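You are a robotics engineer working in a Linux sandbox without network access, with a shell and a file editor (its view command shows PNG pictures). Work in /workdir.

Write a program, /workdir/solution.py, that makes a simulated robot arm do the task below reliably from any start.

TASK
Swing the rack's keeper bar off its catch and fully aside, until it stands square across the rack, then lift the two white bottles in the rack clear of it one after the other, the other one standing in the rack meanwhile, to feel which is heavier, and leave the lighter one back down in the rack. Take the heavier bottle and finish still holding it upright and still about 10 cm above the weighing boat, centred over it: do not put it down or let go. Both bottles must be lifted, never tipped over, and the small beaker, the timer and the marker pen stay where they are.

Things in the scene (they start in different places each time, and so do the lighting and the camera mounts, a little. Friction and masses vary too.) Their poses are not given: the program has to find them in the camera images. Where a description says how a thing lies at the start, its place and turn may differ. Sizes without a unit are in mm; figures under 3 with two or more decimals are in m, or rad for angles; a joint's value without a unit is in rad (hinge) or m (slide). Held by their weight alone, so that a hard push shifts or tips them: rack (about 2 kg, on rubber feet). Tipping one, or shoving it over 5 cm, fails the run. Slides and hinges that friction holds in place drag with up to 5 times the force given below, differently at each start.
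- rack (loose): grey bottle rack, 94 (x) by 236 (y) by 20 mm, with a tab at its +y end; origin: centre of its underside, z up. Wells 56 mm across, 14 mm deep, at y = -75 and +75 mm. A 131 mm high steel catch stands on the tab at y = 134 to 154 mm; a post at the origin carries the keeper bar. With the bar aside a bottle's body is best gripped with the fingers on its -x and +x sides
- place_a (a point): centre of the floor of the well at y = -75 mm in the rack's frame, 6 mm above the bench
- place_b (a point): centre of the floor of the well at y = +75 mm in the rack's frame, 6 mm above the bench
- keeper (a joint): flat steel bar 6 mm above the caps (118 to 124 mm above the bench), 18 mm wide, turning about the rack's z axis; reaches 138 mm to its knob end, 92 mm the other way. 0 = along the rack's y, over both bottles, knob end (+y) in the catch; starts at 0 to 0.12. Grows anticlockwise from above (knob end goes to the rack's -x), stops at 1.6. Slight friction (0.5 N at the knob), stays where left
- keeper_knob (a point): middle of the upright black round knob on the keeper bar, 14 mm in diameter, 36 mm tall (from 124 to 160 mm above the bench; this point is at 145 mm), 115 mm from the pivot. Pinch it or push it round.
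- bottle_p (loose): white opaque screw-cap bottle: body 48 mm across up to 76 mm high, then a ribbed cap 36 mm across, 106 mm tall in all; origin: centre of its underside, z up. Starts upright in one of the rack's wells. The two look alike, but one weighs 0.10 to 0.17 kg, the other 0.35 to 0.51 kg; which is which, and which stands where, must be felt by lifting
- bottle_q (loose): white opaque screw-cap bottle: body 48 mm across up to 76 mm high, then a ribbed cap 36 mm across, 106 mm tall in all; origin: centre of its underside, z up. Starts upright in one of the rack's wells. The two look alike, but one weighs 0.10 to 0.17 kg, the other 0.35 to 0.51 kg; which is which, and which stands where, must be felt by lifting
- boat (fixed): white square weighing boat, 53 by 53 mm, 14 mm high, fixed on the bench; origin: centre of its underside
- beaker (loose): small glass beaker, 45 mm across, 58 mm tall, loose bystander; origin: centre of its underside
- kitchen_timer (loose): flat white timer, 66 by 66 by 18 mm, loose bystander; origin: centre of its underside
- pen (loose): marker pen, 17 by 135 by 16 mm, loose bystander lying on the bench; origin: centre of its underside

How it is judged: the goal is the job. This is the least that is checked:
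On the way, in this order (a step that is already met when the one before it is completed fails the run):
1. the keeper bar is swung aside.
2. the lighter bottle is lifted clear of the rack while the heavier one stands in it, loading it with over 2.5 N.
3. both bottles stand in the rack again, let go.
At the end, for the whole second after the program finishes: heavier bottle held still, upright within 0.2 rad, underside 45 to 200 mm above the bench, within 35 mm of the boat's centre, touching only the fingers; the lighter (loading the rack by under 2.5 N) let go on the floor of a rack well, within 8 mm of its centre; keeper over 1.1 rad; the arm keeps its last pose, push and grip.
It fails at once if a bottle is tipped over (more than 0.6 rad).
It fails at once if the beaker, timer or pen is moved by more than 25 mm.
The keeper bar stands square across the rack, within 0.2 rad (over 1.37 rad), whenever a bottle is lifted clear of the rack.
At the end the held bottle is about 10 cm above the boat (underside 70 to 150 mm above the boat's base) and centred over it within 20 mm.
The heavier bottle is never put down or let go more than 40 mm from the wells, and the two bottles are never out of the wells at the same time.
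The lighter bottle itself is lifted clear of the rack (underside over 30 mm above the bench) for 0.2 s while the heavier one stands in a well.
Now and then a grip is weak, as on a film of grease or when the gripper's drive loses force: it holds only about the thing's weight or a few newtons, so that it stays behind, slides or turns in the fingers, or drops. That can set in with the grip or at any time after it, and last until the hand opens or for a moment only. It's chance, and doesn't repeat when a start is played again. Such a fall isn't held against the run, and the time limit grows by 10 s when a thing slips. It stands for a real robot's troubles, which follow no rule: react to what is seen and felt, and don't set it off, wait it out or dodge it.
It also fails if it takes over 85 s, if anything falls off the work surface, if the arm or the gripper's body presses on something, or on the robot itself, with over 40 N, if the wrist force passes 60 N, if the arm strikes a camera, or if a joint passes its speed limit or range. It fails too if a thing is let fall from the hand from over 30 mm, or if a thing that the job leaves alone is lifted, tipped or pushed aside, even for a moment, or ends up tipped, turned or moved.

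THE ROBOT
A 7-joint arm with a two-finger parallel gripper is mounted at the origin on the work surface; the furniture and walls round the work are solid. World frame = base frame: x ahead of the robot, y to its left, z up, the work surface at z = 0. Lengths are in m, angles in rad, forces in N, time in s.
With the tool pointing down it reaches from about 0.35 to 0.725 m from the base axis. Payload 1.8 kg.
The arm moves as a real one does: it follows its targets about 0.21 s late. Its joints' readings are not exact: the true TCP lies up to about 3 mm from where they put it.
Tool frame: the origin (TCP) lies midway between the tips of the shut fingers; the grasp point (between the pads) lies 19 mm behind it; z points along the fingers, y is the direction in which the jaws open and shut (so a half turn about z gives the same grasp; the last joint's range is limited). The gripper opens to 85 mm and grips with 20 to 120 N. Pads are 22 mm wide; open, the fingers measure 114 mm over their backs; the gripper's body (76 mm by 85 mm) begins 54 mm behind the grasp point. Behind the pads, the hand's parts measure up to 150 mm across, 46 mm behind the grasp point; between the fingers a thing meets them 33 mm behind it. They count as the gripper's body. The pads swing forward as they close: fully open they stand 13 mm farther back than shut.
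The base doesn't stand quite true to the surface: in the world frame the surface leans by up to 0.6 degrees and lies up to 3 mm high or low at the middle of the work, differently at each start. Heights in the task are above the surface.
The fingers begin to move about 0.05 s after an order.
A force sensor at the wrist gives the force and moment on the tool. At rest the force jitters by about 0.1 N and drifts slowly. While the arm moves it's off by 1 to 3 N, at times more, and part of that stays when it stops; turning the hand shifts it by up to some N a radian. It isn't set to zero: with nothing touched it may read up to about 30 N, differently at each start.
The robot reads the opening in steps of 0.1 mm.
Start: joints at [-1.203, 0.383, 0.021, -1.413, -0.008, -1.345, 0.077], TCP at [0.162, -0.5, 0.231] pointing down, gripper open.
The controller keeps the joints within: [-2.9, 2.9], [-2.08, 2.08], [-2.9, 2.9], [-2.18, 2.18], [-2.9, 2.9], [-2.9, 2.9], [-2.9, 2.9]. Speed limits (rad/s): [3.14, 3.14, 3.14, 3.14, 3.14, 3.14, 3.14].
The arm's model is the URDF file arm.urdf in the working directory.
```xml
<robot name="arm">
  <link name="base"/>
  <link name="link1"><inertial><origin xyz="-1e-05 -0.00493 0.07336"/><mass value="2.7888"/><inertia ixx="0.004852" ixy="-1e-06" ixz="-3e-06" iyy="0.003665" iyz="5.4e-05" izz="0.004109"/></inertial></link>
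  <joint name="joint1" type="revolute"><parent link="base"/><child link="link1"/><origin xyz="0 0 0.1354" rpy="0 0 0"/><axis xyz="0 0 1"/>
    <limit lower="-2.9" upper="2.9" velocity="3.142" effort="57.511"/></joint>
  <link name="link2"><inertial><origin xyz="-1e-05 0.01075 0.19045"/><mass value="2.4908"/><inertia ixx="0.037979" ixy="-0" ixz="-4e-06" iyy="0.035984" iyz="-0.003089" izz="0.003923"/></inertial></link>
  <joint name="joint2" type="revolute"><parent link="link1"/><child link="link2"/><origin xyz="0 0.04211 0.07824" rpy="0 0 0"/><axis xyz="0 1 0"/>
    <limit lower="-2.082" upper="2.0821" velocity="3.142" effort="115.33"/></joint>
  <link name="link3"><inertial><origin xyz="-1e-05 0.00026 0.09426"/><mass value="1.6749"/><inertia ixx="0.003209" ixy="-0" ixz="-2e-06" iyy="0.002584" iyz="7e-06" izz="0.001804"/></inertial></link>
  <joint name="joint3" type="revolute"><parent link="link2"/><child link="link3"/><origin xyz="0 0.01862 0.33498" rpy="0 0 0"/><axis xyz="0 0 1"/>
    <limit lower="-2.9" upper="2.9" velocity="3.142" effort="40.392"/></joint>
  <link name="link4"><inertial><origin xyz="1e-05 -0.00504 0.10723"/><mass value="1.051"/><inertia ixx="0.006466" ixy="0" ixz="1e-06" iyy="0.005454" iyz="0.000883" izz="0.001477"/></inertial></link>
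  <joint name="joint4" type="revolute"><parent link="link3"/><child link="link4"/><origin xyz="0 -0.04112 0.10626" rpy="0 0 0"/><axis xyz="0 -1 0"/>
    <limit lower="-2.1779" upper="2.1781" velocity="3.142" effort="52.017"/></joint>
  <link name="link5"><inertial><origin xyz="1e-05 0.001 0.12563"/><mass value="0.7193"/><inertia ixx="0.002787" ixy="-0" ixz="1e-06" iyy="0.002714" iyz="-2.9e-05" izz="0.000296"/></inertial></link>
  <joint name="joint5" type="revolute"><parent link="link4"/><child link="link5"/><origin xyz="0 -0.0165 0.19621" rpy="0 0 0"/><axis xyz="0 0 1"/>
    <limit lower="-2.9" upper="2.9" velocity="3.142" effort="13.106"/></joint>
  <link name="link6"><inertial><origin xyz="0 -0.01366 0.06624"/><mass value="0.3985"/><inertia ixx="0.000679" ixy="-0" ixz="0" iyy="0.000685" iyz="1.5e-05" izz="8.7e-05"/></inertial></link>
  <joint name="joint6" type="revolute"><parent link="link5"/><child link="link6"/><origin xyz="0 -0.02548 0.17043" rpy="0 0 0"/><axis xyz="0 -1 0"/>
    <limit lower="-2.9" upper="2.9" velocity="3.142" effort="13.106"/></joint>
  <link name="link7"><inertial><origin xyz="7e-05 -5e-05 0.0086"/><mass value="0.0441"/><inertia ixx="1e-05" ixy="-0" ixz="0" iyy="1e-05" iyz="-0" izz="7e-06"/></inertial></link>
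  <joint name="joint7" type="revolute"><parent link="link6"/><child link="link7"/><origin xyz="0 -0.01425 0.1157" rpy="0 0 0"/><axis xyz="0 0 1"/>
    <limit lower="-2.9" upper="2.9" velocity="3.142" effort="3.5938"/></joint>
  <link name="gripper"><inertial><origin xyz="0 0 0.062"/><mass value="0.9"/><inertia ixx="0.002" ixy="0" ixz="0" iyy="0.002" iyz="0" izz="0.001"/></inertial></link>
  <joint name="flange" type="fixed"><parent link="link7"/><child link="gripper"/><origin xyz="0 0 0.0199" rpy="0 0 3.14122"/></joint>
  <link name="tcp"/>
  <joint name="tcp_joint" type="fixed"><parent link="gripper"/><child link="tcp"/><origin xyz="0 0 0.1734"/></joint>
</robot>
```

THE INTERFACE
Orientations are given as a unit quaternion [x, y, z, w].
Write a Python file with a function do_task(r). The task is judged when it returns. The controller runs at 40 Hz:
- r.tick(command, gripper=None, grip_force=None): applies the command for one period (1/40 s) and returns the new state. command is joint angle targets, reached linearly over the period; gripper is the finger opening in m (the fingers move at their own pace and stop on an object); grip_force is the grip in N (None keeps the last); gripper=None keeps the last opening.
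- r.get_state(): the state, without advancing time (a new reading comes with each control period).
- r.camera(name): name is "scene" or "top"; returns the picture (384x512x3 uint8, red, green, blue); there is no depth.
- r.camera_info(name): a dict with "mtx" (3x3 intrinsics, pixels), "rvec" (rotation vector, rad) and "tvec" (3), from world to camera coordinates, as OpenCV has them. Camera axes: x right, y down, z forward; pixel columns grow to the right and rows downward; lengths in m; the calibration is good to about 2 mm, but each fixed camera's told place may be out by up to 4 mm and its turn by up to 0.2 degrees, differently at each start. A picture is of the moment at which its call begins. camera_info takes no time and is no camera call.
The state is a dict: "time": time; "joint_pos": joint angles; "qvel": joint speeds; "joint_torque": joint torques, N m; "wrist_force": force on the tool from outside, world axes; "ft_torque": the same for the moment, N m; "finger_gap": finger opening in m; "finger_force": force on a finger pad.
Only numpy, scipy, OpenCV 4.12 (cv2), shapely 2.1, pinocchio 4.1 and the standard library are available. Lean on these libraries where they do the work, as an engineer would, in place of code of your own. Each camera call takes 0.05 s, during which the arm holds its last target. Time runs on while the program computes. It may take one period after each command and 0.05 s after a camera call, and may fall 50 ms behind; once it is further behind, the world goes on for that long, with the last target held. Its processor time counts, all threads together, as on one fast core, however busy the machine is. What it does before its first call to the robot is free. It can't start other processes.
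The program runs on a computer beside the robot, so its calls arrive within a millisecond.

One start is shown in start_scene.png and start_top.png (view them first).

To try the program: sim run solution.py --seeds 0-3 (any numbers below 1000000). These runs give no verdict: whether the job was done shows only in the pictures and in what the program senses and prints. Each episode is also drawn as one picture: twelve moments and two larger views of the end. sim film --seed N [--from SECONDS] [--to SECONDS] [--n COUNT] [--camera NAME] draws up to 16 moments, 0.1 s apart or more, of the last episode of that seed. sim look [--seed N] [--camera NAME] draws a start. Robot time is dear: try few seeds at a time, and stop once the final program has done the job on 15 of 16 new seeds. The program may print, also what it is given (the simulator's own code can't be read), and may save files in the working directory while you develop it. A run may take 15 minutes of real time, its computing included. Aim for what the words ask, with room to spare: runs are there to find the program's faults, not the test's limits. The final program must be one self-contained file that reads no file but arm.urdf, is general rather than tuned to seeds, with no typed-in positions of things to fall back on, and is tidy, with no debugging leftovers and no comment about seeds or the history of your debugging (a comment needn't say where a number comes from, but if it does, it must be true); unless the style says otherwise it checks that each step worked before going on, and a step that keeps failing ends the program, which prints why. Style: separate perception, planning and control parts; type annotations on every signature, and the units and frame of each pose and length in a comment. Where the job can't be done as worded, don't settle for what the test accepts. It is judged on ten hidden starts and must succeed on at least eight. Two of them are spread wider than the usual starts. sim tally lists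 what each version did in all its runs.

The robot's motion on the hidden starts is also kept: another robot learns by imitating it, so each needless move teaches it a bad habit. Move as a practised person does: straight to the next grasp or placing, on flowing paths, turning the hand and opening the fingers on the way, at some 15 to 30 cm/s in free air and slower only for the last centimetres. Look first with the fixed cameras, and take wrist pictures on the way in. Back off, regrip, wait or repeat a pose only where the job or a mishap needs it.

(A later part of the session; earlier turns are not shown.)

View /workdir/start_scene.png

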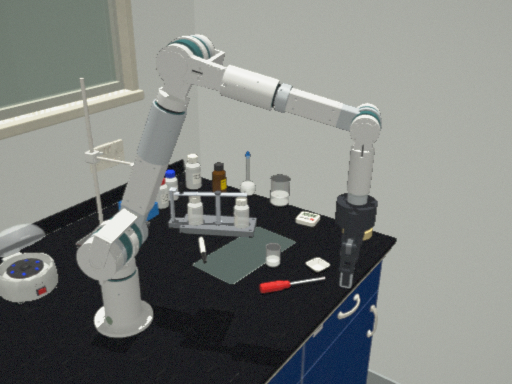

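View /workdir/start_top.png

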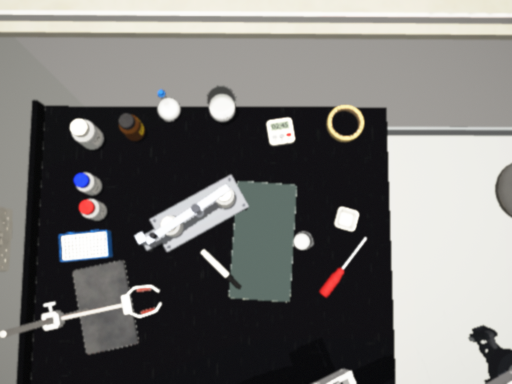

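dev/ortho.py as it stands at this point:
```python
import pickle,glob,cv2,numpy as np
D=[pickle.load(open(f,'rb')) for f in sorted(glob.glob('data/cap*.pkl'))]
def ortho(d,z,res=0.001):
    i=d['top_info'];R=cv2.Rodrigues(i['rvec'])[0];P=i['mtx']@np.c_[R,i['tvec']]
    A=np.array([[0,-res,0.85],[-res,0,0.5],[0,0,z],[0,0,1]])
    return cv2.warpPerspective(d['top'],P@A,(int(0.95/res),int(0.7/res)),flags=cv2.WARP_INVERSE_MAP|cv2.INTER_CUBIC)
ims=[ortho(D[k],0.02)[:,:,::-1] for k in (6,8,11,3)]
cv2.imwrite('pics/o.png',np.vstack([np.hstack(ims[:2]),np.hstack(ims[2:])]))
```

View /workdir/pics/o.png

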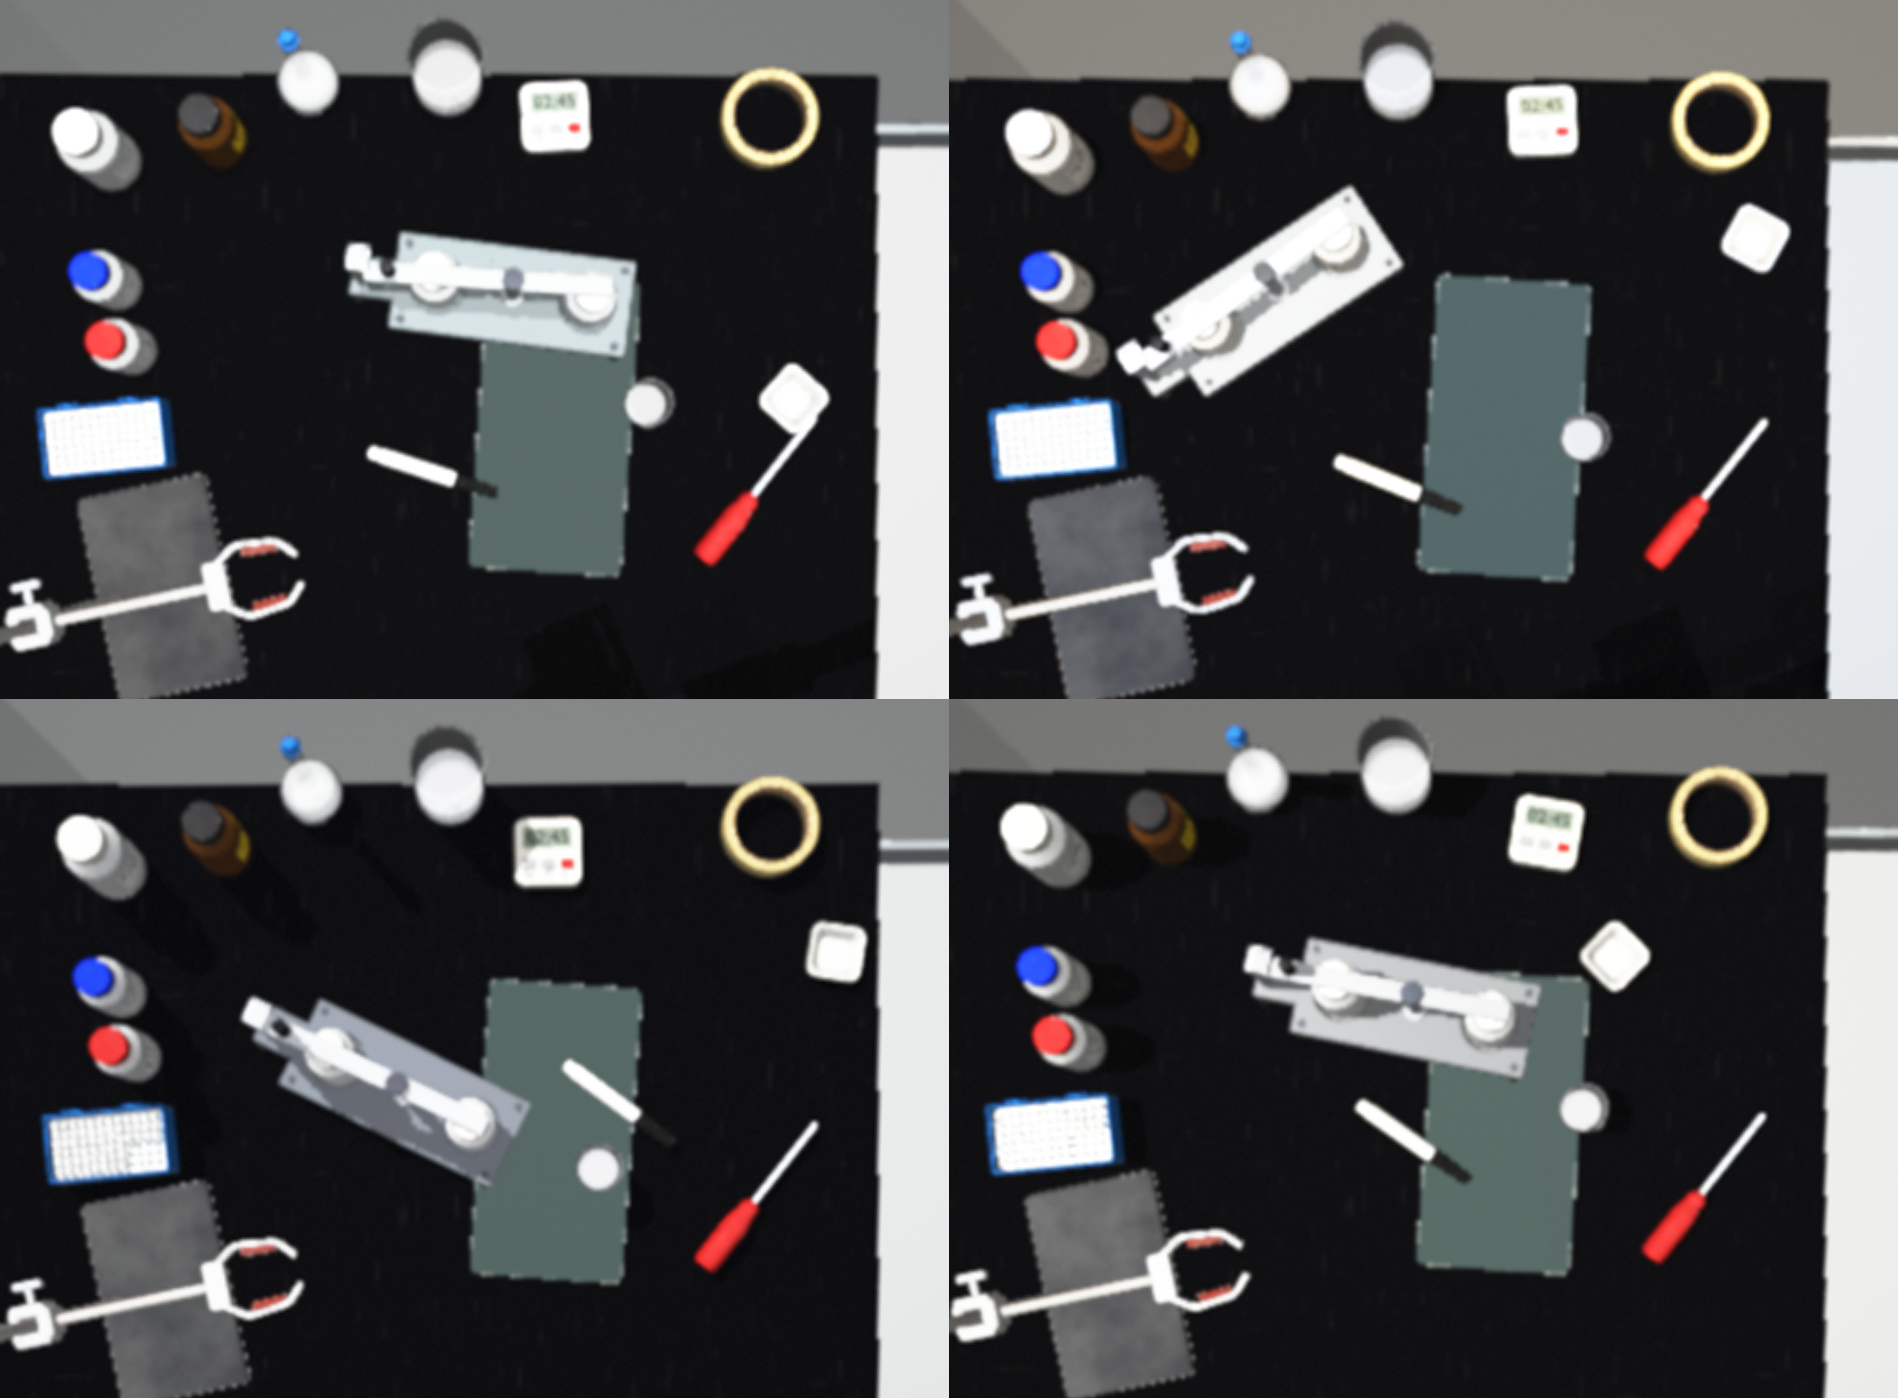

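```bash
cd /workdir; cat > dev/perc.py <<'E'
from __future__ import annotations
from dataclasses import dataclass
from typing import Any, Callable, Iterator
import cv2
import numpy as np
from scipy.ndimage import map_coordinates
from scipy.optimize import least_squares
Array = np.ndarray
RACK_SIZE=(0.094,0.236); RACK_TOP=0.020; BOAT_SIZE=(0.053,0.053); BOAT_TOP=0.014
KNOB_RADIUS=0.115; BAR_TOP=0.124; KNOB_TOP=0.160; CATCH_Y=0.144; CATCH_TOP=0.131; KEEPER_STOP=1.6
REACH=0.80
class TaskError(Exception): pass

@dataclass(frozen=True)
class Frame:
    x: float
    y: float
    yaw: float
    def to_world(self, local: Any) -> Array:
        points = np.array(local, dtype=float)
        c, s = np.cos(self.yaw), np.sin(self.yaw)
        points[..., :2] = points[..., :2] @ np.array([[c, s], [-s, c]]) + [self.x, self.y]
        return points
    def turned(self, angle: float) -> Frame:
        return Frame(self.x, self.y, self.yaw + angle)

def grid(xs, ys, zs):
    return np.stack(np.meshgrid(xs, ys, zs, indexing="ij"), axis=-1).reshape(-1, 3)

class View:
    def __init__(self, image, info):
        rotation = cv2.Rodrigues(np.asarray(info["rvec"], dtype=float))[0]
        self.projection = np.asarray(info["mtx"]) @ np.c_[rotation, np.ravel(info["tvec"])]
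        rgb = image.astype(np.float32)
        self.pale = rgb.min(axis=2) - np.maximum(rgb[..., 1] - rgb[..., 0], 0)
    def pixels(self, points):
        h = points @ self.projection[:, :3].T + self.projection[:, 3]
        return h[..., :2] / h[..., 2:]
    def sample(self, points):
        uv = self.pixels(points)
        return map_coordinates(self.pale, [uv[..., 1], uv[..., 0]], order=1)
    def rectified(self, frame, height, cell, count):
        corner, along_x, along_y = frame.to_world([[-cell*count/2, -cell*count/2, height]] + np.array([[0,0,0],[cell,0,0],[0,cell,0]]))
        plane = np.vstack([np.c_[along_x - corner, along_y - corner, corner], [0, 0, 1]])
        return cv2.warpPerspective(self.pale, self.projection @ plane, (count, count), flags=cv2.WARP_INVERSE_MAP | cv2.INTER_LINEAR)

def rectangle_candidates(view, size, height, step, contrast):
    cell, count = size[0] / round(size[0]/0.0038/2)/2, 260
    found = []
    for yaw in np.arange(0, np.pi / 2, step):
        frame = Frame(0.5, 0.0, yaw)
        plan = view.rectified(frame, height, cell, count)
        gx = np.clip(cv2.Sobel(plan, -1, 1, 0, scale=0.25/contrast), -1, 1)
        gy = np.clip(cv2.Sobel(plan, -1, 0, 1, scale=0.25/contrast), -1, 1)
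        for turn, extent in {size: 0.0, size[::-1]: np.pi/2}.items():
            turn, extent = extent, turn
            a, b = (round(e / cell / 2) for e in extent)
            sx, sy = cv2.blur(gx, (1, 2*b-1)), cv2.blur(gy, (2*a-1, 1))
            sides = [np.roll(sx, a, 1), -np.roll(sx, -a, 1), np.roll(sy, b, 0), -np.roll(sy, -b, 0)]
            score = sum(sides) / 4 + np.minimum.reduce(sides)
            for _ in range(3):
                _, best, _, (u, v) = cv2.minMaxLoc(score)
                x, y = frame.to_world([(u - count/2) * cell, (v - count/2) * cell])
                found.append((best, Frame(x, y, yaw + turn)))
                cv2.circle(score, (u, v), 8, -1, -1)
    kept = []
    for s, f in sorted(found, key=lambda c: -c[0]):
        if all(np.hypot(f.x - k.x, f.y - k.y) > 0.03 for k in kept):
            kept.append(f)
    return kept[:5]

def fit_rectangle(view, guess, size, height):
    along = np.linspace(-0.72, 0.72, 13)
    normals = np.repeat([[1., 0, 0], [-1, 0, 0], [0, 1, 0], [0, -1, 0]], len(along), axis=0)
    outline = (normals + np.tile(along, 4)[:, None] * normals[:, [1, 0, 2]]) * [size[0]/2, size[1]/2, 0] + [0, 0, height]
    reach = np.arange(-0.009, 0.0091, 0.0005)
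    frame = guess
    for _ in range(3):
        profiles = view.sample(frame.to_world(outline[:, None] + reach[:, None] * normals[:, None]))
        drop = profiles[:, :-6] - profiles[:, 6:]
        weight = np.maximum(drop - 0.7 * drop.max(axis=1, keepdims=True), 0) + 1e-9
        offsets = weight @ reach[3:-3] / weight.sum(axis=1)
        seen = drop.max(axis=1) > 15
        jac = np.c_[normals[:, :2], outline[:, 0] * normals[:, 1] - outline[:, 1] * normals[:, 0]]
        fit = least_squares(lambda p: (jac @ p - offsets) * seen * 1e3, np.zeros(3), loss="cauchy", f_scale=1.5)
        frame = Frame(*frame.to_world(fit.x[:2]), frame.yaw + fit.x[2])
    return frame, float(np.mean(seen * np.exp(-(fit.fun / 2.5) ** 2))), offsets

def keeper_match(view, rack, angles):
    lengths = np.r_[-0.086:-0.02:0.008, 0.02:0.1:0.008]
    bar = grid([-0.006, 0, 0.006], lengths, [BAR_TOP])
    flank = grid([-0.013, 0.013], lengths, [BAR_TOP])
    knob = grid([-0.003, 0, 0.003], KNOB_RADIUS + np.array([-0.003, 0, 0.003]), [0.145, KNOB_TOP])
    scores=[]
    for a in angles:
        f = rack.turned(a)
        b, fl, k = (view.sample(f.to_world(p)).mean() for p in (bar, flank, knob))
        scores.append(2*b - fl - 0.5*k)
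    return np.array(scores)

def find_rack(view):
    fits = [fit_rectangle(view, c, RACK_SIZE, RACK_TOP) for c in rectangle_candidates(view, RACK_SIZE, RACK_TOP, 0.06, 40)[:3]]
    print(' rack',[round(f[1],2) for f in fits],end='')
    rack, q, _ = max(fits, key=lambda f: f[1])
    catch = grid([-0.005, 0, 0.005], [CATCH_Y-0.005, CATCH_Y, CATCH_Y+0.005], [CATCH_TOP, RACK_TOP])
    knob = grid([0.0,-0.005,-0.01],[KNOB_RADIUS],[0.15])
    ends=[view.sample(rack.turned(t).to_world(catch)).mean() for t in (0,np.pi)]
    print(' ends',np.round(ends),end='')
    rack = rack.turned(np.pi*np.argmax(ends))
    angles=np.arange(-0.04,1.64,0.01)
    s=keeper_match(view,rack,angles)
    return Frame(rack.x,rack.y,(rack.yaw+np.pi)%(2*np.pi)-np.pi), angles[np.argmax(s)]

def find_boat(view):
    fits = [fit_rectangle(view, c, BOAT_SIZE, BOAT_TOP) for c in rectangle_candidates(view, BOAT_SIZE, BOAT_TOP, 0.15, 150)]
    print(' boat',[(round(f[1],2),round(f[2].mean()*1e3,1)) for f in fits],end='')
    return max(fits, key=lambda f: f[1])[0]

if __name__=="__main__":
    import pickle,glob,time
    ims=[]
    for k,f in enumerate(sorted(glob.glob('data/cap*.pkl'))):
        d=pickle.load(open(f,'rb')); t=time.process_time(); print(k,end='')
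        cv2.setNumThreads(1)
        v=View(d['top'],d['top_info']); rack,th=find_rack(v); boat=find_boat(v)
        print(' %.2fs'%(time.process_time()-t), np.round([rack.x,rack.y,rack.yaw,th,boat.x,boat.y],3))
        S=4; im=cv2.resize(d['top'][:,:,::-1],None,fx=S,fy=S,interpolation=cv2.INTER_CUBIC)
        def px(p): return np.int32((v.pixels(p)+.5)*S)
        sq=np.array([[1,1],[1,-1],[-1,-1],[-1,1]])/2
        cv2.polylines(im,[px(rack.to_world(np.c_[sq*RACK_SIZE,[RACK_TOP]*4]))],1,(0,0,255))
        cv2.polylines(im,[px(boat.to_world(np.c_[sq*BOAT_SIZE,[BOAT_TOP]*4]))],1,(0,0,255))
        cv2.polylines(im,[px(rack.turned(th).to_world(np.c_[sq*[.018,.23]+[0,.023],[.124]*4]))],1,(255,0,0))
        cv2.circle(im,px(rack.turned(th).to_world([0,.115,.16])),12,(0,255,0))
        c=px(rack.to_world([0,0.02,.05])); b=px(boat.to_world([0,0,0.]))
        t=im[c[1]-170:c[1]+170,c[0]-270:c[0]+230].copy(); t[-120:,:120]=im[b[1]-60:b[1]+60,b[0]-60:b[0]+60]; ims.append(t)
    cv2.imwrite('pics/p.png',np.vstack([np.hstack(ims[i:i+4]) for i in range(0,20,4)]))
E
OMP_NUM_THREADS=1 python dev/perc.py | sed 's/np.float64//g'
```

View /workdir/pics/p.png

```text
0 rack [0.88, 0.24, 0.23] ends [221.  18.] boat [(0.61, (1.8)), (0.48, (0.7)), (0.39, (2.6)), (0.46, (-0.8)), (0.35, (3.9))] 0.25s [ 0.563  0.013  0.25   0.12   0.622 -0.183]
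1 rack [0.67, 0.27, 0.27] ends [220.  17.] boat [(0.56, (2.0)), (0.44, (1.2)), (0.37, (3.1)), (0.43, (-0.5)), (0.56, (-0.1))] 0.22s [0.593 0.12  0.165 0.06  0.592 0.208]
2 rack [0.74, 0.41, 0.49] ends [ 79. 231.] boat [(0.53, (2.1)), (0.47, (0.8)), (0.46, (3.0))] 0.22s [ 0.473  0.049 -0.025  0.33   0.611 -0.173]
3 rack [0.62, 0.21, 0.14] ends [ 74. 198.] boat [(0.59, (1.8)), (0.44, (1.1)), (0.41, (3.0)), (0.31, (4.8))] 0.24s [ 0.541  0.034 -0.197 -0.04   0.595 -0.167]
4 rack [0.75, 0.21, 0.26] ends [ 17. 206.] boat [(0.55, (2.0)), (0.47, (0.9)), (0.36, (2.9))] 0.19s [ 0.597 -0.011 -0.255 -0.04   0.544 -0.28 ]
5 rack [0.67, 0.22, 0.28] ends [ 19. 216.] boat [(0.59, (1.8)), (0.49, (0.7)), (0.39, (3.1)), (0.22, (4.2))] 0.14s [ 0.553  0.167 -0.163 -0.04   0.519 -0.161]
6 rack [0.8, 0.26, 0.16] ends [ 17. 230.] boat [(0.53, (2.5)), (0.48, (0.8)), (0.41, (3.2)), (0.35, (4.9))] 0.15s [ 0.556 -0.012 -0.125 -0.02   0.452 -0.293]
7 rack [0.7, 0.2, 0.31] ends [ 67. 220.] boat [(0.57, (1.9)), (0.43, (0.9)), (0.38, (3.0)), (0.27, (4.1))] 0.22s [ 0.589  0.146 -0.082 -0.04   0.688 -0.119]
8 rack [0.66, 0.28, 0.4] ends [203.  17.] boat [(0.54, (2.1)), (0.49, (0.7)), (0.39, (2.8))] 0.19s [ 0.56   0.17   0.589 -0.04   0.612 -0.306]
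9 rack [0.73, 0.2, 0.35] ends [ 17. 224.] boat [(0.52, (2.2)), (0.46, (0.9)), (0.42, (2.6)), (0.56, (-1.3)), (0.35, (5.0))] 0.23s [ 0.524 -0.075 -0.293  0.03   0.238  0.476]
10 rack [0.77, 0.24, 0.2] ends [ 33. 213.] boat [(0.55, (2.0)), (0.48, (0.8)), (0.39, (2.9)), (0.5, (-0.5)), (0.54, (-0.7))] 0.26s [ 0.542 -0.064 -0.684  0.08   0.655 -0.146]
11 rack [0.77, 0.32, 0.23] ends [ 69. 177.] boat [(0.61, (1.7)), (0.43, (1.0)), (0.42, (2.6)), (0.33, (4.2)), (0.33, (-1.2))] 0.17s [ 0.456  0.096 -0.463  0.02   0.598 -0.338]
12 rack [0.73, 0.22, 0.17] ends [ 16. 181.] boat [(0.53, (2.1)), (0.5, (0.6)), (0.41, (3.0)), (0.39, (5.5))] 0.17s [ 0.624 -0.    -0.074 -0.02   0.42  -0.219]
13 rack [0.73, 0.38, 0.24] ends [ 33. 199.] boat [(0.56, (1.9)), (0.46, (0.8)), (0.39, (2.6)), (0.43, (-0.8)), (0.34, (3.2))] 0.25s [ 0.615 -0.007 -0.153 -0.04   0.491 -0.316]
14 rack [0.68, 0.37, 0.22] ends [209.  35.] boat [(0.58, (1.9)), (0.49, (1.0)), (0.42, (3.1)), (0.44, (-1.0)), (0.4, (-2.3))] 0.23s [ 0.556  0.103  0.097 -0.03   0.651 -0.188]
15 rack [0.78, 0.52, 0.28] ends [ 75. 240.] boat [(0.65, (1.6)), (0.47, (0.6)), (0.39, (2.9)), (0.36, (4.8))] 0.17s [ 0.544  0.044 -0.049  0.1    0.644 -0.202]
16 rack [0.76, 0.2, 0.2] ends [ 83. 188.] boat [(0.6, (1.8)), (0.46, (0.8)), (0.3, (3.1)), (0.28, (5.3))] 0.21s [ 0.547  0.02  -0.639  0.09   0.593 -0.294]
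17 rack [0.75, 0.32, 0.38] ends [222.  69.] boat [(0.52, (2.2)), (0.46, (1.0)), (0.4, (3.1))] 0.19s [ 0.477  0.091  0.123  0.08   0.602 -0.324]
18 rack [0.72, 0.24, 0.36] ends [226.  78.] boat [(0.55, (2.0)), (0.46, (1.1)), (0.39, (2.9)), (0.48, (-1.8)), (0.33, (3.4))] 0.19s [ 0.534  0.119  0.06   0.01   0.505 -0.277]
19 rack [0.76, 0.37, 0.24] ends [ 26. 198.] boat [(0.58, (1.9)), (0.54, (0.4)), (0.41, (3.0)), (0.26, (3.8))] 0.25s [ 0.618  0.105 -0.059  0.05   0.636 -0.218]
```

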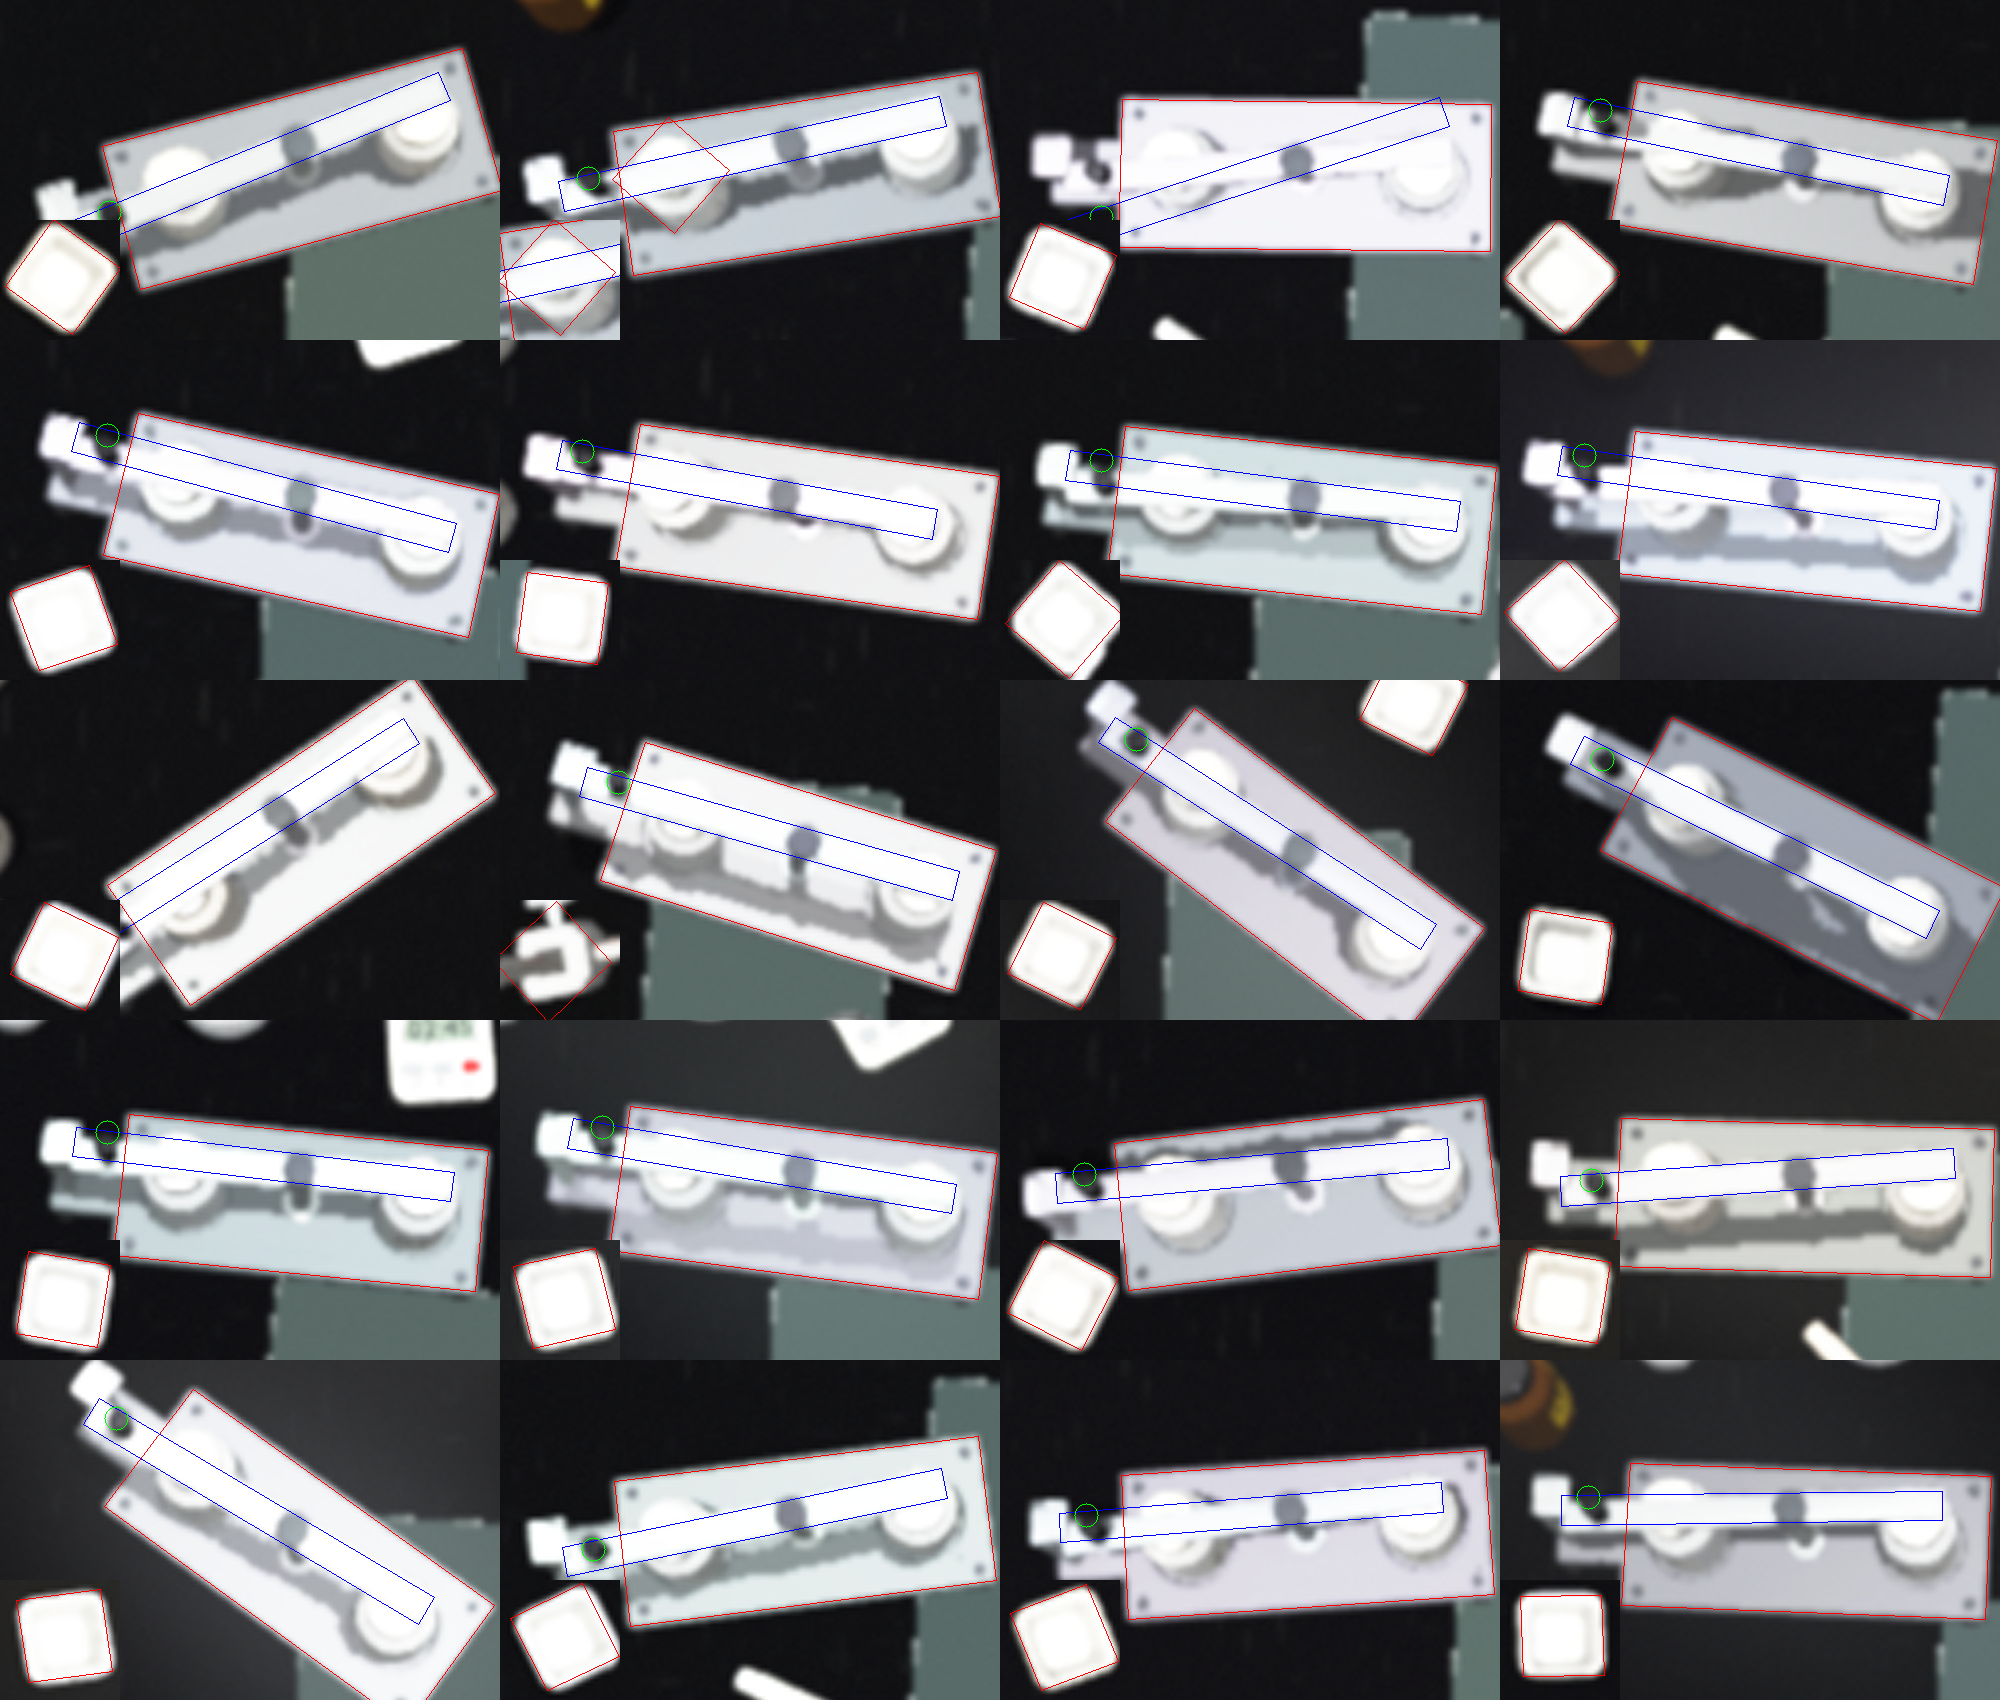

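```bash
cd /workdir; python - <<'E'
s=open('dev/perc.py').read()
a=s.index("        jac = np.c_"); b=s.index("def find_rack")
s=s[:a]+'''        jac = np.c_[normals[:, :2], outline[:, 0] * normals[:, 1] - outline[:, 1] * normals[:, 0], np.ones(len(outline))]
        fit = least_squares(lambda p: (jac @ p - offsets * 1e3) * seen, np.zeros(4), loss="cauchy", f_scale=1.0)
        frame = Frame(*frame.to_world(fit.x[:2] / 1e3), frame.yaw + fit.x[2] / 1e3)
    return frame, float(np.mean(seen * np.exp(-fit.fun ** 2))), fit.x[3:]/1e3

def keeper_match(view, rack, angles):
    lengths = np.r_[-0.088:-0.02:0.004, 0.02:0.102:0.004]
    parts = (grid([-0.007, 0, 0.007], lengths, [BAR_TOP]), grid([-0.012, 0.012], lengths, [BAR_TOP]),
             grid([-0.006, 0, 0.006], [0.101, 0.134], [BAR_TOP]),
             grid([-0.003, 0, 0.003], KNOB_RADIUS + np.array([-0.003, 0, 0.003]), [BAR_TOP, 0.145]))
    bar, flank, beside, knob = (view.sample(np.array([rack.turned(a).to_world(p) for a in angles])).mean(axis=1) for p in parts)
    return 2*bar - flank + 0.3*(1.5*beside - knob)

'''+s[b:]
s=s.replace("BOAT_TOP, 0.15, 150)]","BOAT_TOP, 0.15, 150)]")
open('dev/perc.py','w').write(s)
E
OMP_NUM_THREADS=1 python dev/perc.py | sed 's/np.float64//g'
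```

View /workdir/pics/p.png

```text
0 rack [0.82, 0.35, 0.15] ends [220.  17.] boat [(0.94, (1.8)), (0.31, (2.0)), (0.36, (4.4)), (0.31, (-1.3)), (0.63, (6.5))] 0.29s [ 0.563  0.013  0.251  0.1    0.622 -0.182]
1 rack [0.84, 0.17, 0.16] ends [223.  17.] boat [(0.95, (2.0)), (0.3, (2.4)), (0.31, (4.4)), (0.24, (0.3)), (0.4, (-1.1))] 0.30s [ 0.593  0.121  0.164  0.07   0.443 -0.205]
2 rack [0.74, 0.44, 0.43] ends [ 79. 232.] boat [(0.93, (2.2)), (0.3, (2.1)), (0.35, (4.5))] 0.23s [ 0.473  0.049 -0.026  0.08   0.61  -0.171]
3 rack [0.63, 0.15, 0.14] ends [ 74. 198.] boat [(0.91, (1.8)), (0.33, (2.3)), (0.35, (4.7)), (0.66, (6.4))] 0.28s [ 0.541  0.034 -0.197  0.01   0.594 -0.166]
4 rack [0.77, 0.13, 0.4] ends [ 17. 205.] boat [(0.97, (2.0)), (0.3, (1.9)), (0.34, (4.5))] 0.24s [ 0.597 -0.011 -0.252  0.02   0.542 -0.279]
5 rack [0.83, 0.18, 0.15] ends [ 18. 214.] boat [(0.91, (1.9)), (0.31, (1.9)), (0.37, (5.0)), (0.62, (6.4))] 0.15s [ 0.553  0.168 -0.162  0.     0.521 -0.16 ]
6 rack [0.84, 0.17, 0.18] ends [ 17. 229.] boat [(0.81, (2.1)), (0.32, (2.0)), (0.31, (4.7)), (0.65, (6.4))] 0.16s [ 0.556 -0.012 -0.125  0.06   0.452 -0.295]
7 rack [0.83, 0.13, 0.2] ends [ 66. 220.] boat [(0.9, (1.9)), (0.32, (2.3)), (0.32, (4.6)), (0.63, (6.5))] 0.20s [ 0.589  0.147 -0.081  0.04   0.688 -0.121]
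8 rack [0.86, 0.15, 0.53] ends [205.  17.] boat [(0.94, (2.1)), (0.28, (1.8)), (0.35, (4.6))] 0.16s [ 0.56   0.171  0.586  0.04   0.613 -0.307]
9 rack [0.82, 0.11, 0.31] ends [ 17. 222.] boat [(0.96, (2.2)), (0.33, (2.4)), (0.35, (4.6)), (0.29, (-1.7)), (0.62, (6.5))] 0.20s [ 0.524 -0.074 -0.293  0.01   0.548 -0.274]
10 rack [0.83, 0.15, 0.1] ends [ 33. 215.] boat [(0.92, (2.0)), (0.3, (1.9)), (0.32, (4.2)), (0.23, (0.3)), (0.16, (0.2))] 0.28s [ 0.543 -0.064 -0.684  0.07   0.657 -0.146]
11 rack [0.66, 0.27, 0.15] ends [ 69. 178.] boat [(0.92, (1.8)), (0.3, (2.6)), (0.34, (4.3)), (0.63, (6.5)), (0.23, (1.6))] 0.22s [ 0.457  0.096 -0.462  0.01   0.599 -0.337]
12 rack [0.77, 0.31, 0.1] ends [ 16. 180.] boat [(0.94, (2.1)), (0.38, (1.9)), (0.31, (4.5)), (0.64, (6.4))] 0.18s [ 0.624  0.001 -0.073  0.03   0.418 -0.22 ]
13 rack [0.77, 0.38, 0.17] ends [ 33. 198.] boat [(0.95, (1.9)), (0.35, (2.1)), (0.35, (4.8)), (0.32, (-2.2)), (0.64, (6.6))] 0.19s [ 0.615 -0.006 -0.151  0.     0.49  -0.317]
14 rack [0.67, 0.26, 0.16] ends [208.  35.] boat [(0.94, (1.9)), (0.4, (2.0)), (0.38, (5.2)), (0.26, (-0.4)), (0.28, (-3.4))] 0.18s [ 0.556  0.103  0.1    0.     0.65  -0.188]
15 rack [0.76, 0.5, 0.35] ends [ 75. 241.] boat [(0.93, (1.6)), (0.36, (2.0)), (0.32, (4.5)), (0.62, (6.4))] 0.18s [ 0.544  0.044 -0.049  0.1    0.643 -0.202]
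16 rack [0.82, 0.14, 0.15] ends [ 83. 191.] boat [(0.93, (1.8)), (0.34, (2.1)), (0.35, (5.3)), (0.59, (6.5))] 0.18s [ 0.548  0.021 -0.638  0.09   0.593 -0.295]
17 rack [0.77, 0.21, 0.25] ends [224.  69.] boat [(0.95, (2.2)), (0.29, (2.3)), (0.32, (4.8))] 0.17s [ 0.477  0.091  0.123  0.07   0.602 -0.326]
18 rack [0.7, 0.14, 0.29] ends [225.  79.] boat [(0.94, (2.0)), (0.35, (2.2)), (0.34, (4.8)), (0.24, (-2.5)), (0.66, (6.7))] 0.18s [ 0.534  0.12   0.056  0.06   0.504 -0.278]
19 rack [0.82, 0.37, 0.14] ends [ 26. 199.] boat [(0.93, (1.9)), (0.35, (1.6)), (0.29, (4.5)), (0.65, (6.5))] 0.15s [ 0.618  0.105 -0.059  0.07   0.637 -0.217]
```

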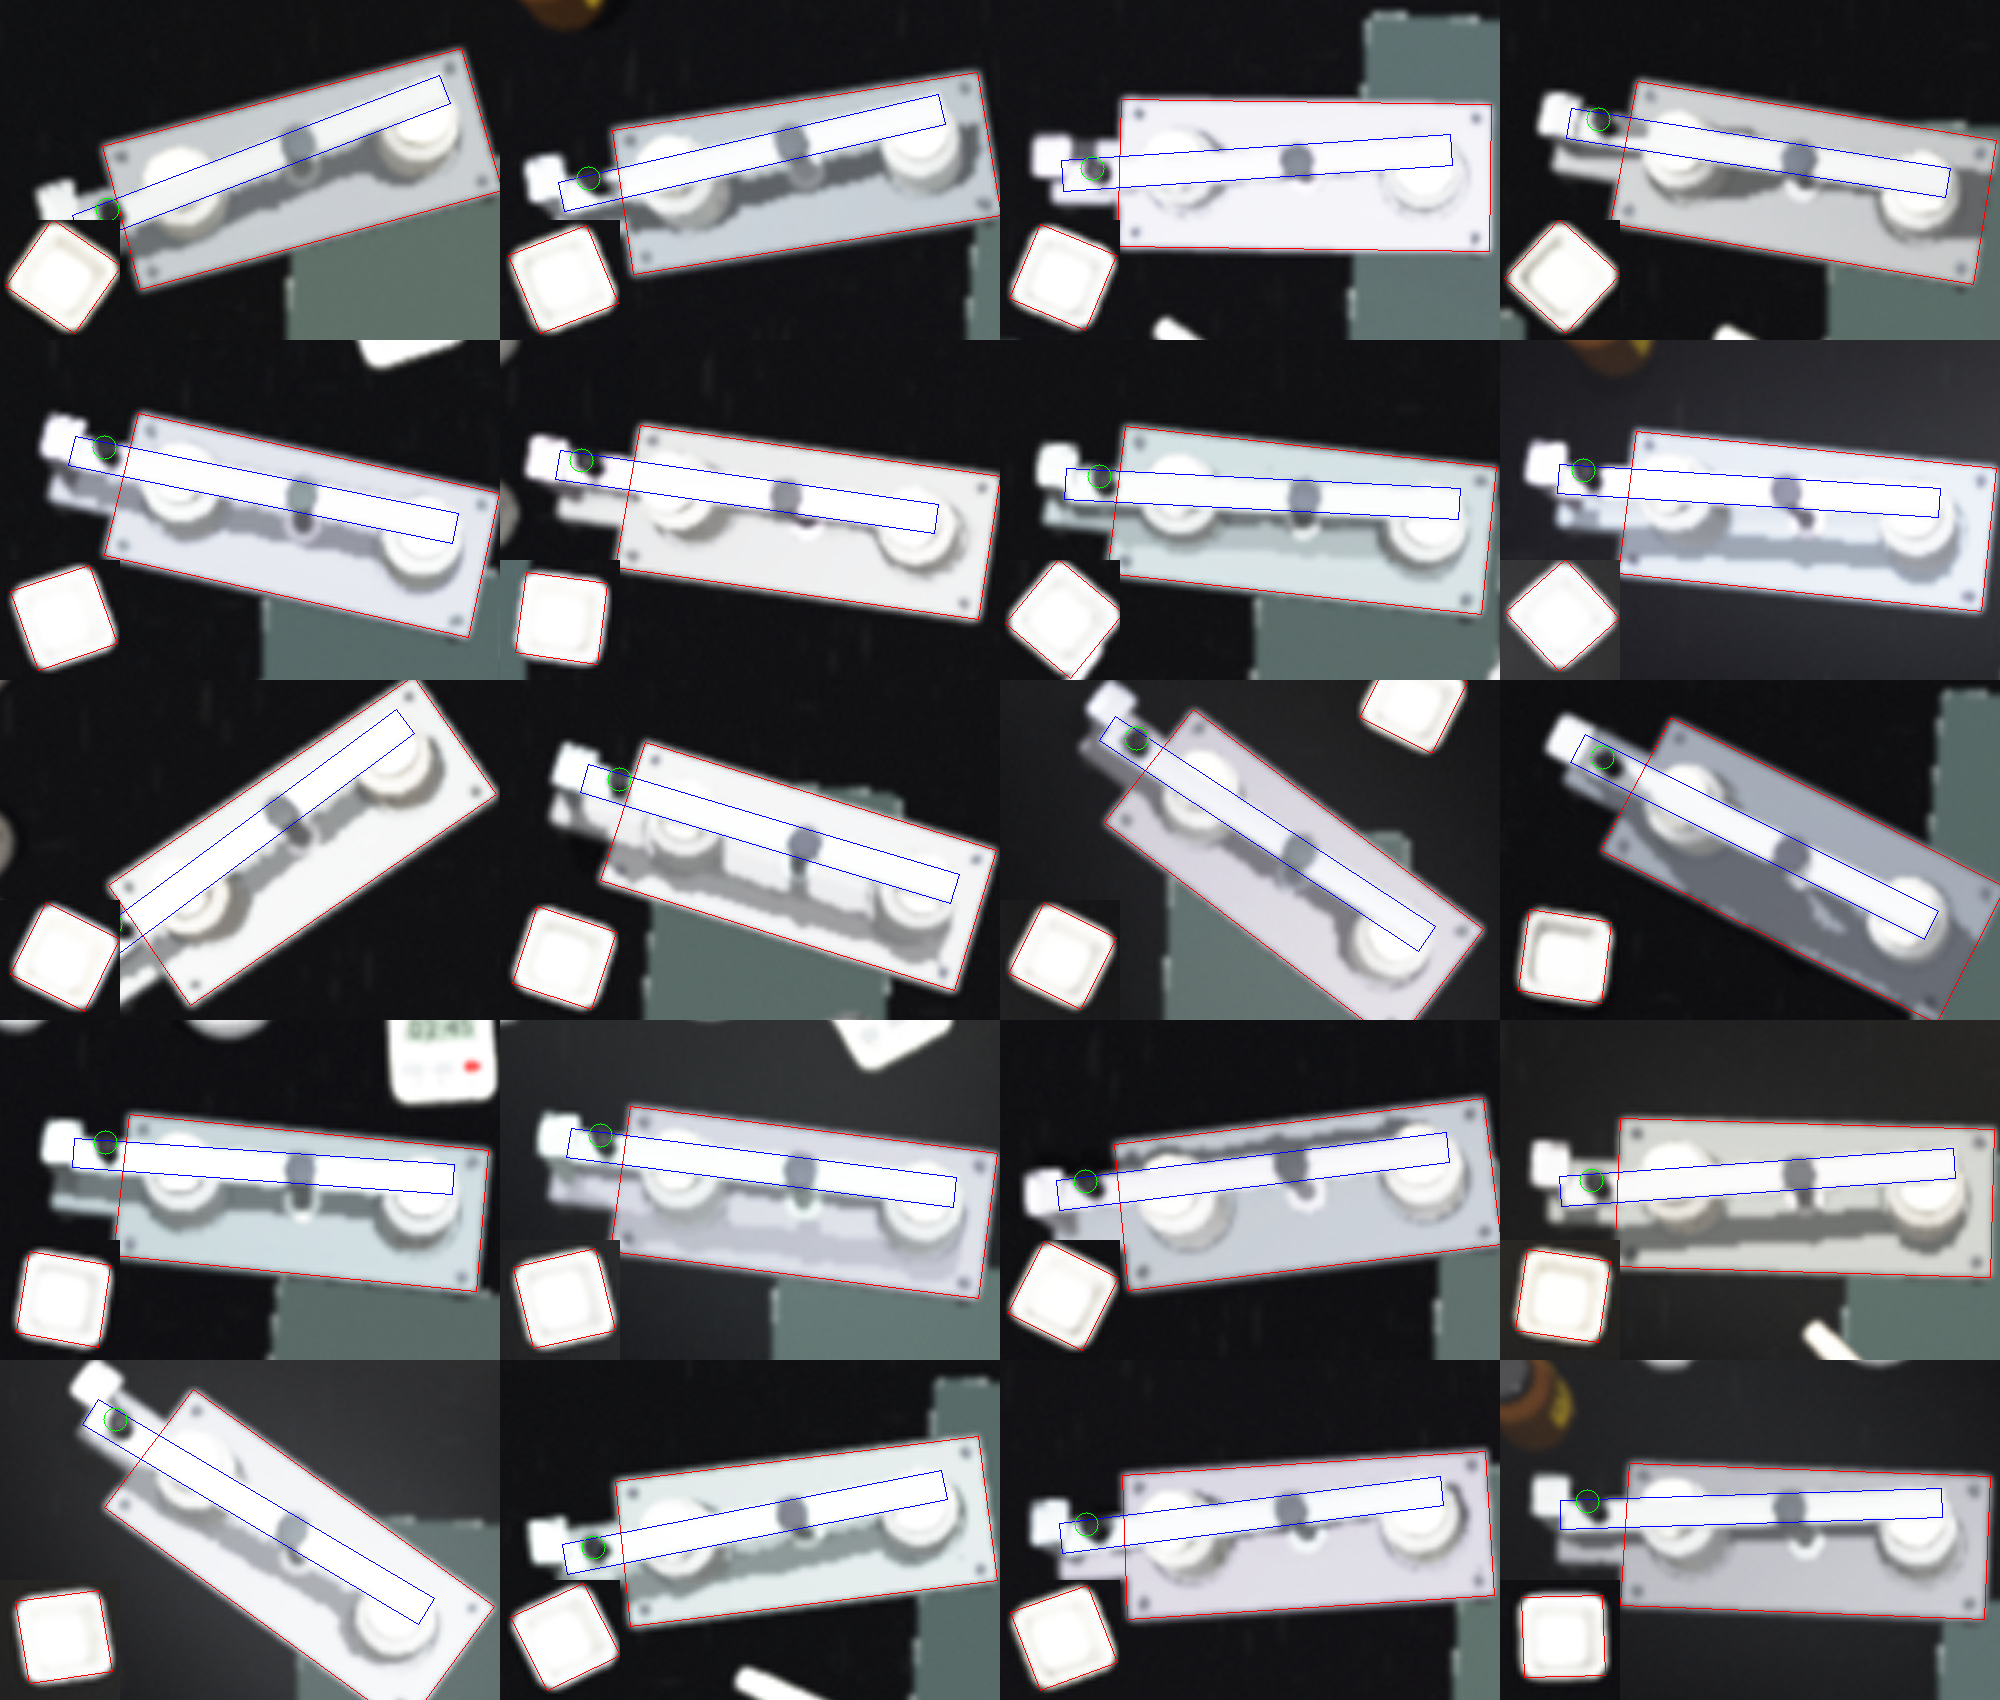

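```bash
cd /workdir; cat > dev/ctl.py <<'E'
import pinocchio as pin, pickle, time
class A:
    def __init__(s,r):
        s.r=r; s.m=pin.buildModelFromUrdf('arm.urdf'); s.d=s.m.createData(); s.f=s.m.getFrameId('tcp')
        s.s=r.get_state(); s.q=np.array(s.s['joint_pos']); s.p=s.fk(s.q); s.log=[]; s.tag=''; s.g=0.085
    def fk(s,q):
        pin.framesForwardKinematics(s.m,s.d,q); T=s.d.oMf[s.f]
        return np.r_[T.translation,np.arctan2(T.rotation[1,1],T.rotation[0,1])]
    def ik(s,p):
        c,n=np.cos(p[3]),np.sin(p[3]); R=np.array([[-n,c,0],[c,n,0],[0,0,-1.]])
        q=s.q.copy(); W=np.array([1,1,.05,1,1,1,1])
        for _ in range(3):
            J=pin.computeFrameJacobian(s.m,s.d,q,s.f,pin.LOCAL_WORLD_ALIGNED); T=pin.updateFramePlacement(s.m,s.d,s.f)
            e=np.r_[p[:3]-T.translation,pin.log3(R@T.rotation.T)]
            q+=W*(J.T@np.linalg.solve((J*W)@J.T+1e-6*np.eye(6),e))
        return q
    def tick(s,p=None,g=None,f=None):
        if p is not None: s.p=np.array(p,float)
        if g is not None: s.g=g
        s.q=s.ik(s.p); s.s=s.r.tick(s.q,g,f); s.log.append(dict(s.s,cmd=s.p.copy(),q=s.q.copy(),tcp=s.fk(np.array(s.s['joint_pos'])),tag=s.tag,g=s.g))
    def fn(s,fn,T,g=None):
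        n=int(T*40)
        for i in range(1,n+1):
            u=i/n; s.tick(fn(10*u**3-15*u**4+6*u**5),g)
    def go(s,p,T,g=None):
        a=s.p.copy(); s.fn(lambda u:a+(np.array(p)-a)*u,T,g)
    def wait(s,T,g=None,f=None):
        for _ in range(int(T*40)): s.tick(None,g,f)
    def F(s): return np.mean([l['wrist_force'] for l in s.log[-3:]],axis=0)
E
cat > dev/e1.py <<'E'
def do_task(r):
    cv2.setNumThreads(1)
    v=View(r.camera('top'),r.camera_info('top')); rack,th=find_rack(v); a=A(r); print(a.p,rack,th)
    y0=rack.yaw+np.pi/2; y0+=np.pi*round((a.p[3]-y0)/np.pi)
    K=lambda t,z,dr=0:np.r_[rack.turned(t).to_world([0,.115+dr,z]),y0+t]
    try:
        a.tag='free'; a.go(K(th,.20),3.5,0.045); a.go(K(th,.14),.8); a.tag='rest'; a.wait(.8)
        a.tag='close'; F0=a.F(); off=0
        for g in np.arange(.045,.008,-.001):
            a.tick(None,g,20)
        a.wait(.5); 
        rad=rack.turned(th).to_world([0,1,0])-rack.to_world([0,0,0])
        a.tag='adm'
        for i in range(50):
            off+=0.00001*((a.F()-F0)@rad); a.tick(K(th,.14,off))
        print('off',off)
        a.tag='stiff'; a.go(K(th,.14,off+.0015),.3); a.wait(.6); a.go(K(th,.14,off),.3); a.wait(.5)
        a.tag='swing'; n=100
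        for i in range(1,n+60):
            u=min(i/n,1); t=th+(1.53-th)*(3*u*u-2*u**3); rad=rack.turned(t).to_world([0,1,0])-rack.to_world([0,0,0])
            off+=0.00001*((a.F()-F0)@rad); a.tick(K(t,.14,off))
        print('off',off)
        a.tag='rel'; a.wait(.6,.045)
        yb=y0+np.pi/2; B=lambda y,z:np.r_[rack.to_world([-off,y,z]),yb]
        a.tag='free2'; a.go(K(1.53,.175),.5); a.go(B(-.075,.15),1.,.085); a.go(B(-.075,.075),.8); a.wait(.5,.058); F0=a.F()
        a.tag='depth'; z=.075
        while z>.04 and (a.F()-F0)[2]<4: z-=.0002; a.tick(B(-.075,z))
        print('depth',a.log[-1]['tcp'],a.F()-F0)
        for y in (-.075,.075):
            a.tag='pre'; a.go(B(y,.065),.8,.07); a.wait(.7)
            a.tag='grip'; a.wait(1.,0.0,40)
            a.tag='lift'; a.go(B(y,.11),.7); a.tag='hold'; a.wait(1.2); pickle.dump((r.camera('scene'),r.camera('top')),open('dev/im%d.pkl'%(y>0),'wb'))
            a.tag='down'; a.go(B(y,.065),.8); a.wait(.7); a.tag='open'; a.wait(.8,.07)
            a.tag='over'; a.go(B(y,.15),.7); a.go(B(.075,.15),1.)
    finally: pickle.dump((a.log,rack.yaw),open('dev/log.pkl','wb'))
E
(sed '/^if __name__/,$d' dev/perc.py; cat dev/ctl.py dev/e1.py) > dev/x.py; sim run dev/x.py --seeds 0; python -c "import matplotlib; print(matplotlib.__version__)"; ls pics
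```

```text
seed 0: ran (39.69 s, 0.12 s of it while the program computed)
  peaks (forces smoothed over 0.04 s; joint_speed as a share of its limit): {'wrist_N': 17.52, 'joint_speed': 0.36}
  printed:
     rack [0.84, 0.17, 0.16] ends [223.  17.][ 0.16779825 -0.49537706  0.2293455  -2.81973836] Frame(x=np.float64(0.5926386703100768), y=np.float64(0.12127382191787488), yaw=np.float64(0.1635452560189612)) 0.07
    off 5.314405148437664e-05
    off 0.0013938119923588665
    depth [0.60327076 0.04697226 0.04156257 0.16350725] [-0.47609299  0.36776879  0.61967543]
seed 0 drawn, picture: /workdir/pics/film_21_0.png
1 run
film_21_0.png
look_1.png
m_scene.png
m_top.png
o.png
p.png
z_scene.png
z_top.png
Traceback (most recent call last):
  File "<string>", line 1, in <module>
    import matplotlib; print(matplotlib.__version__)
    ^^^^^^^^^^^^^^^^^
ModuleNotFoundError: No module named 'matplotlib'
```

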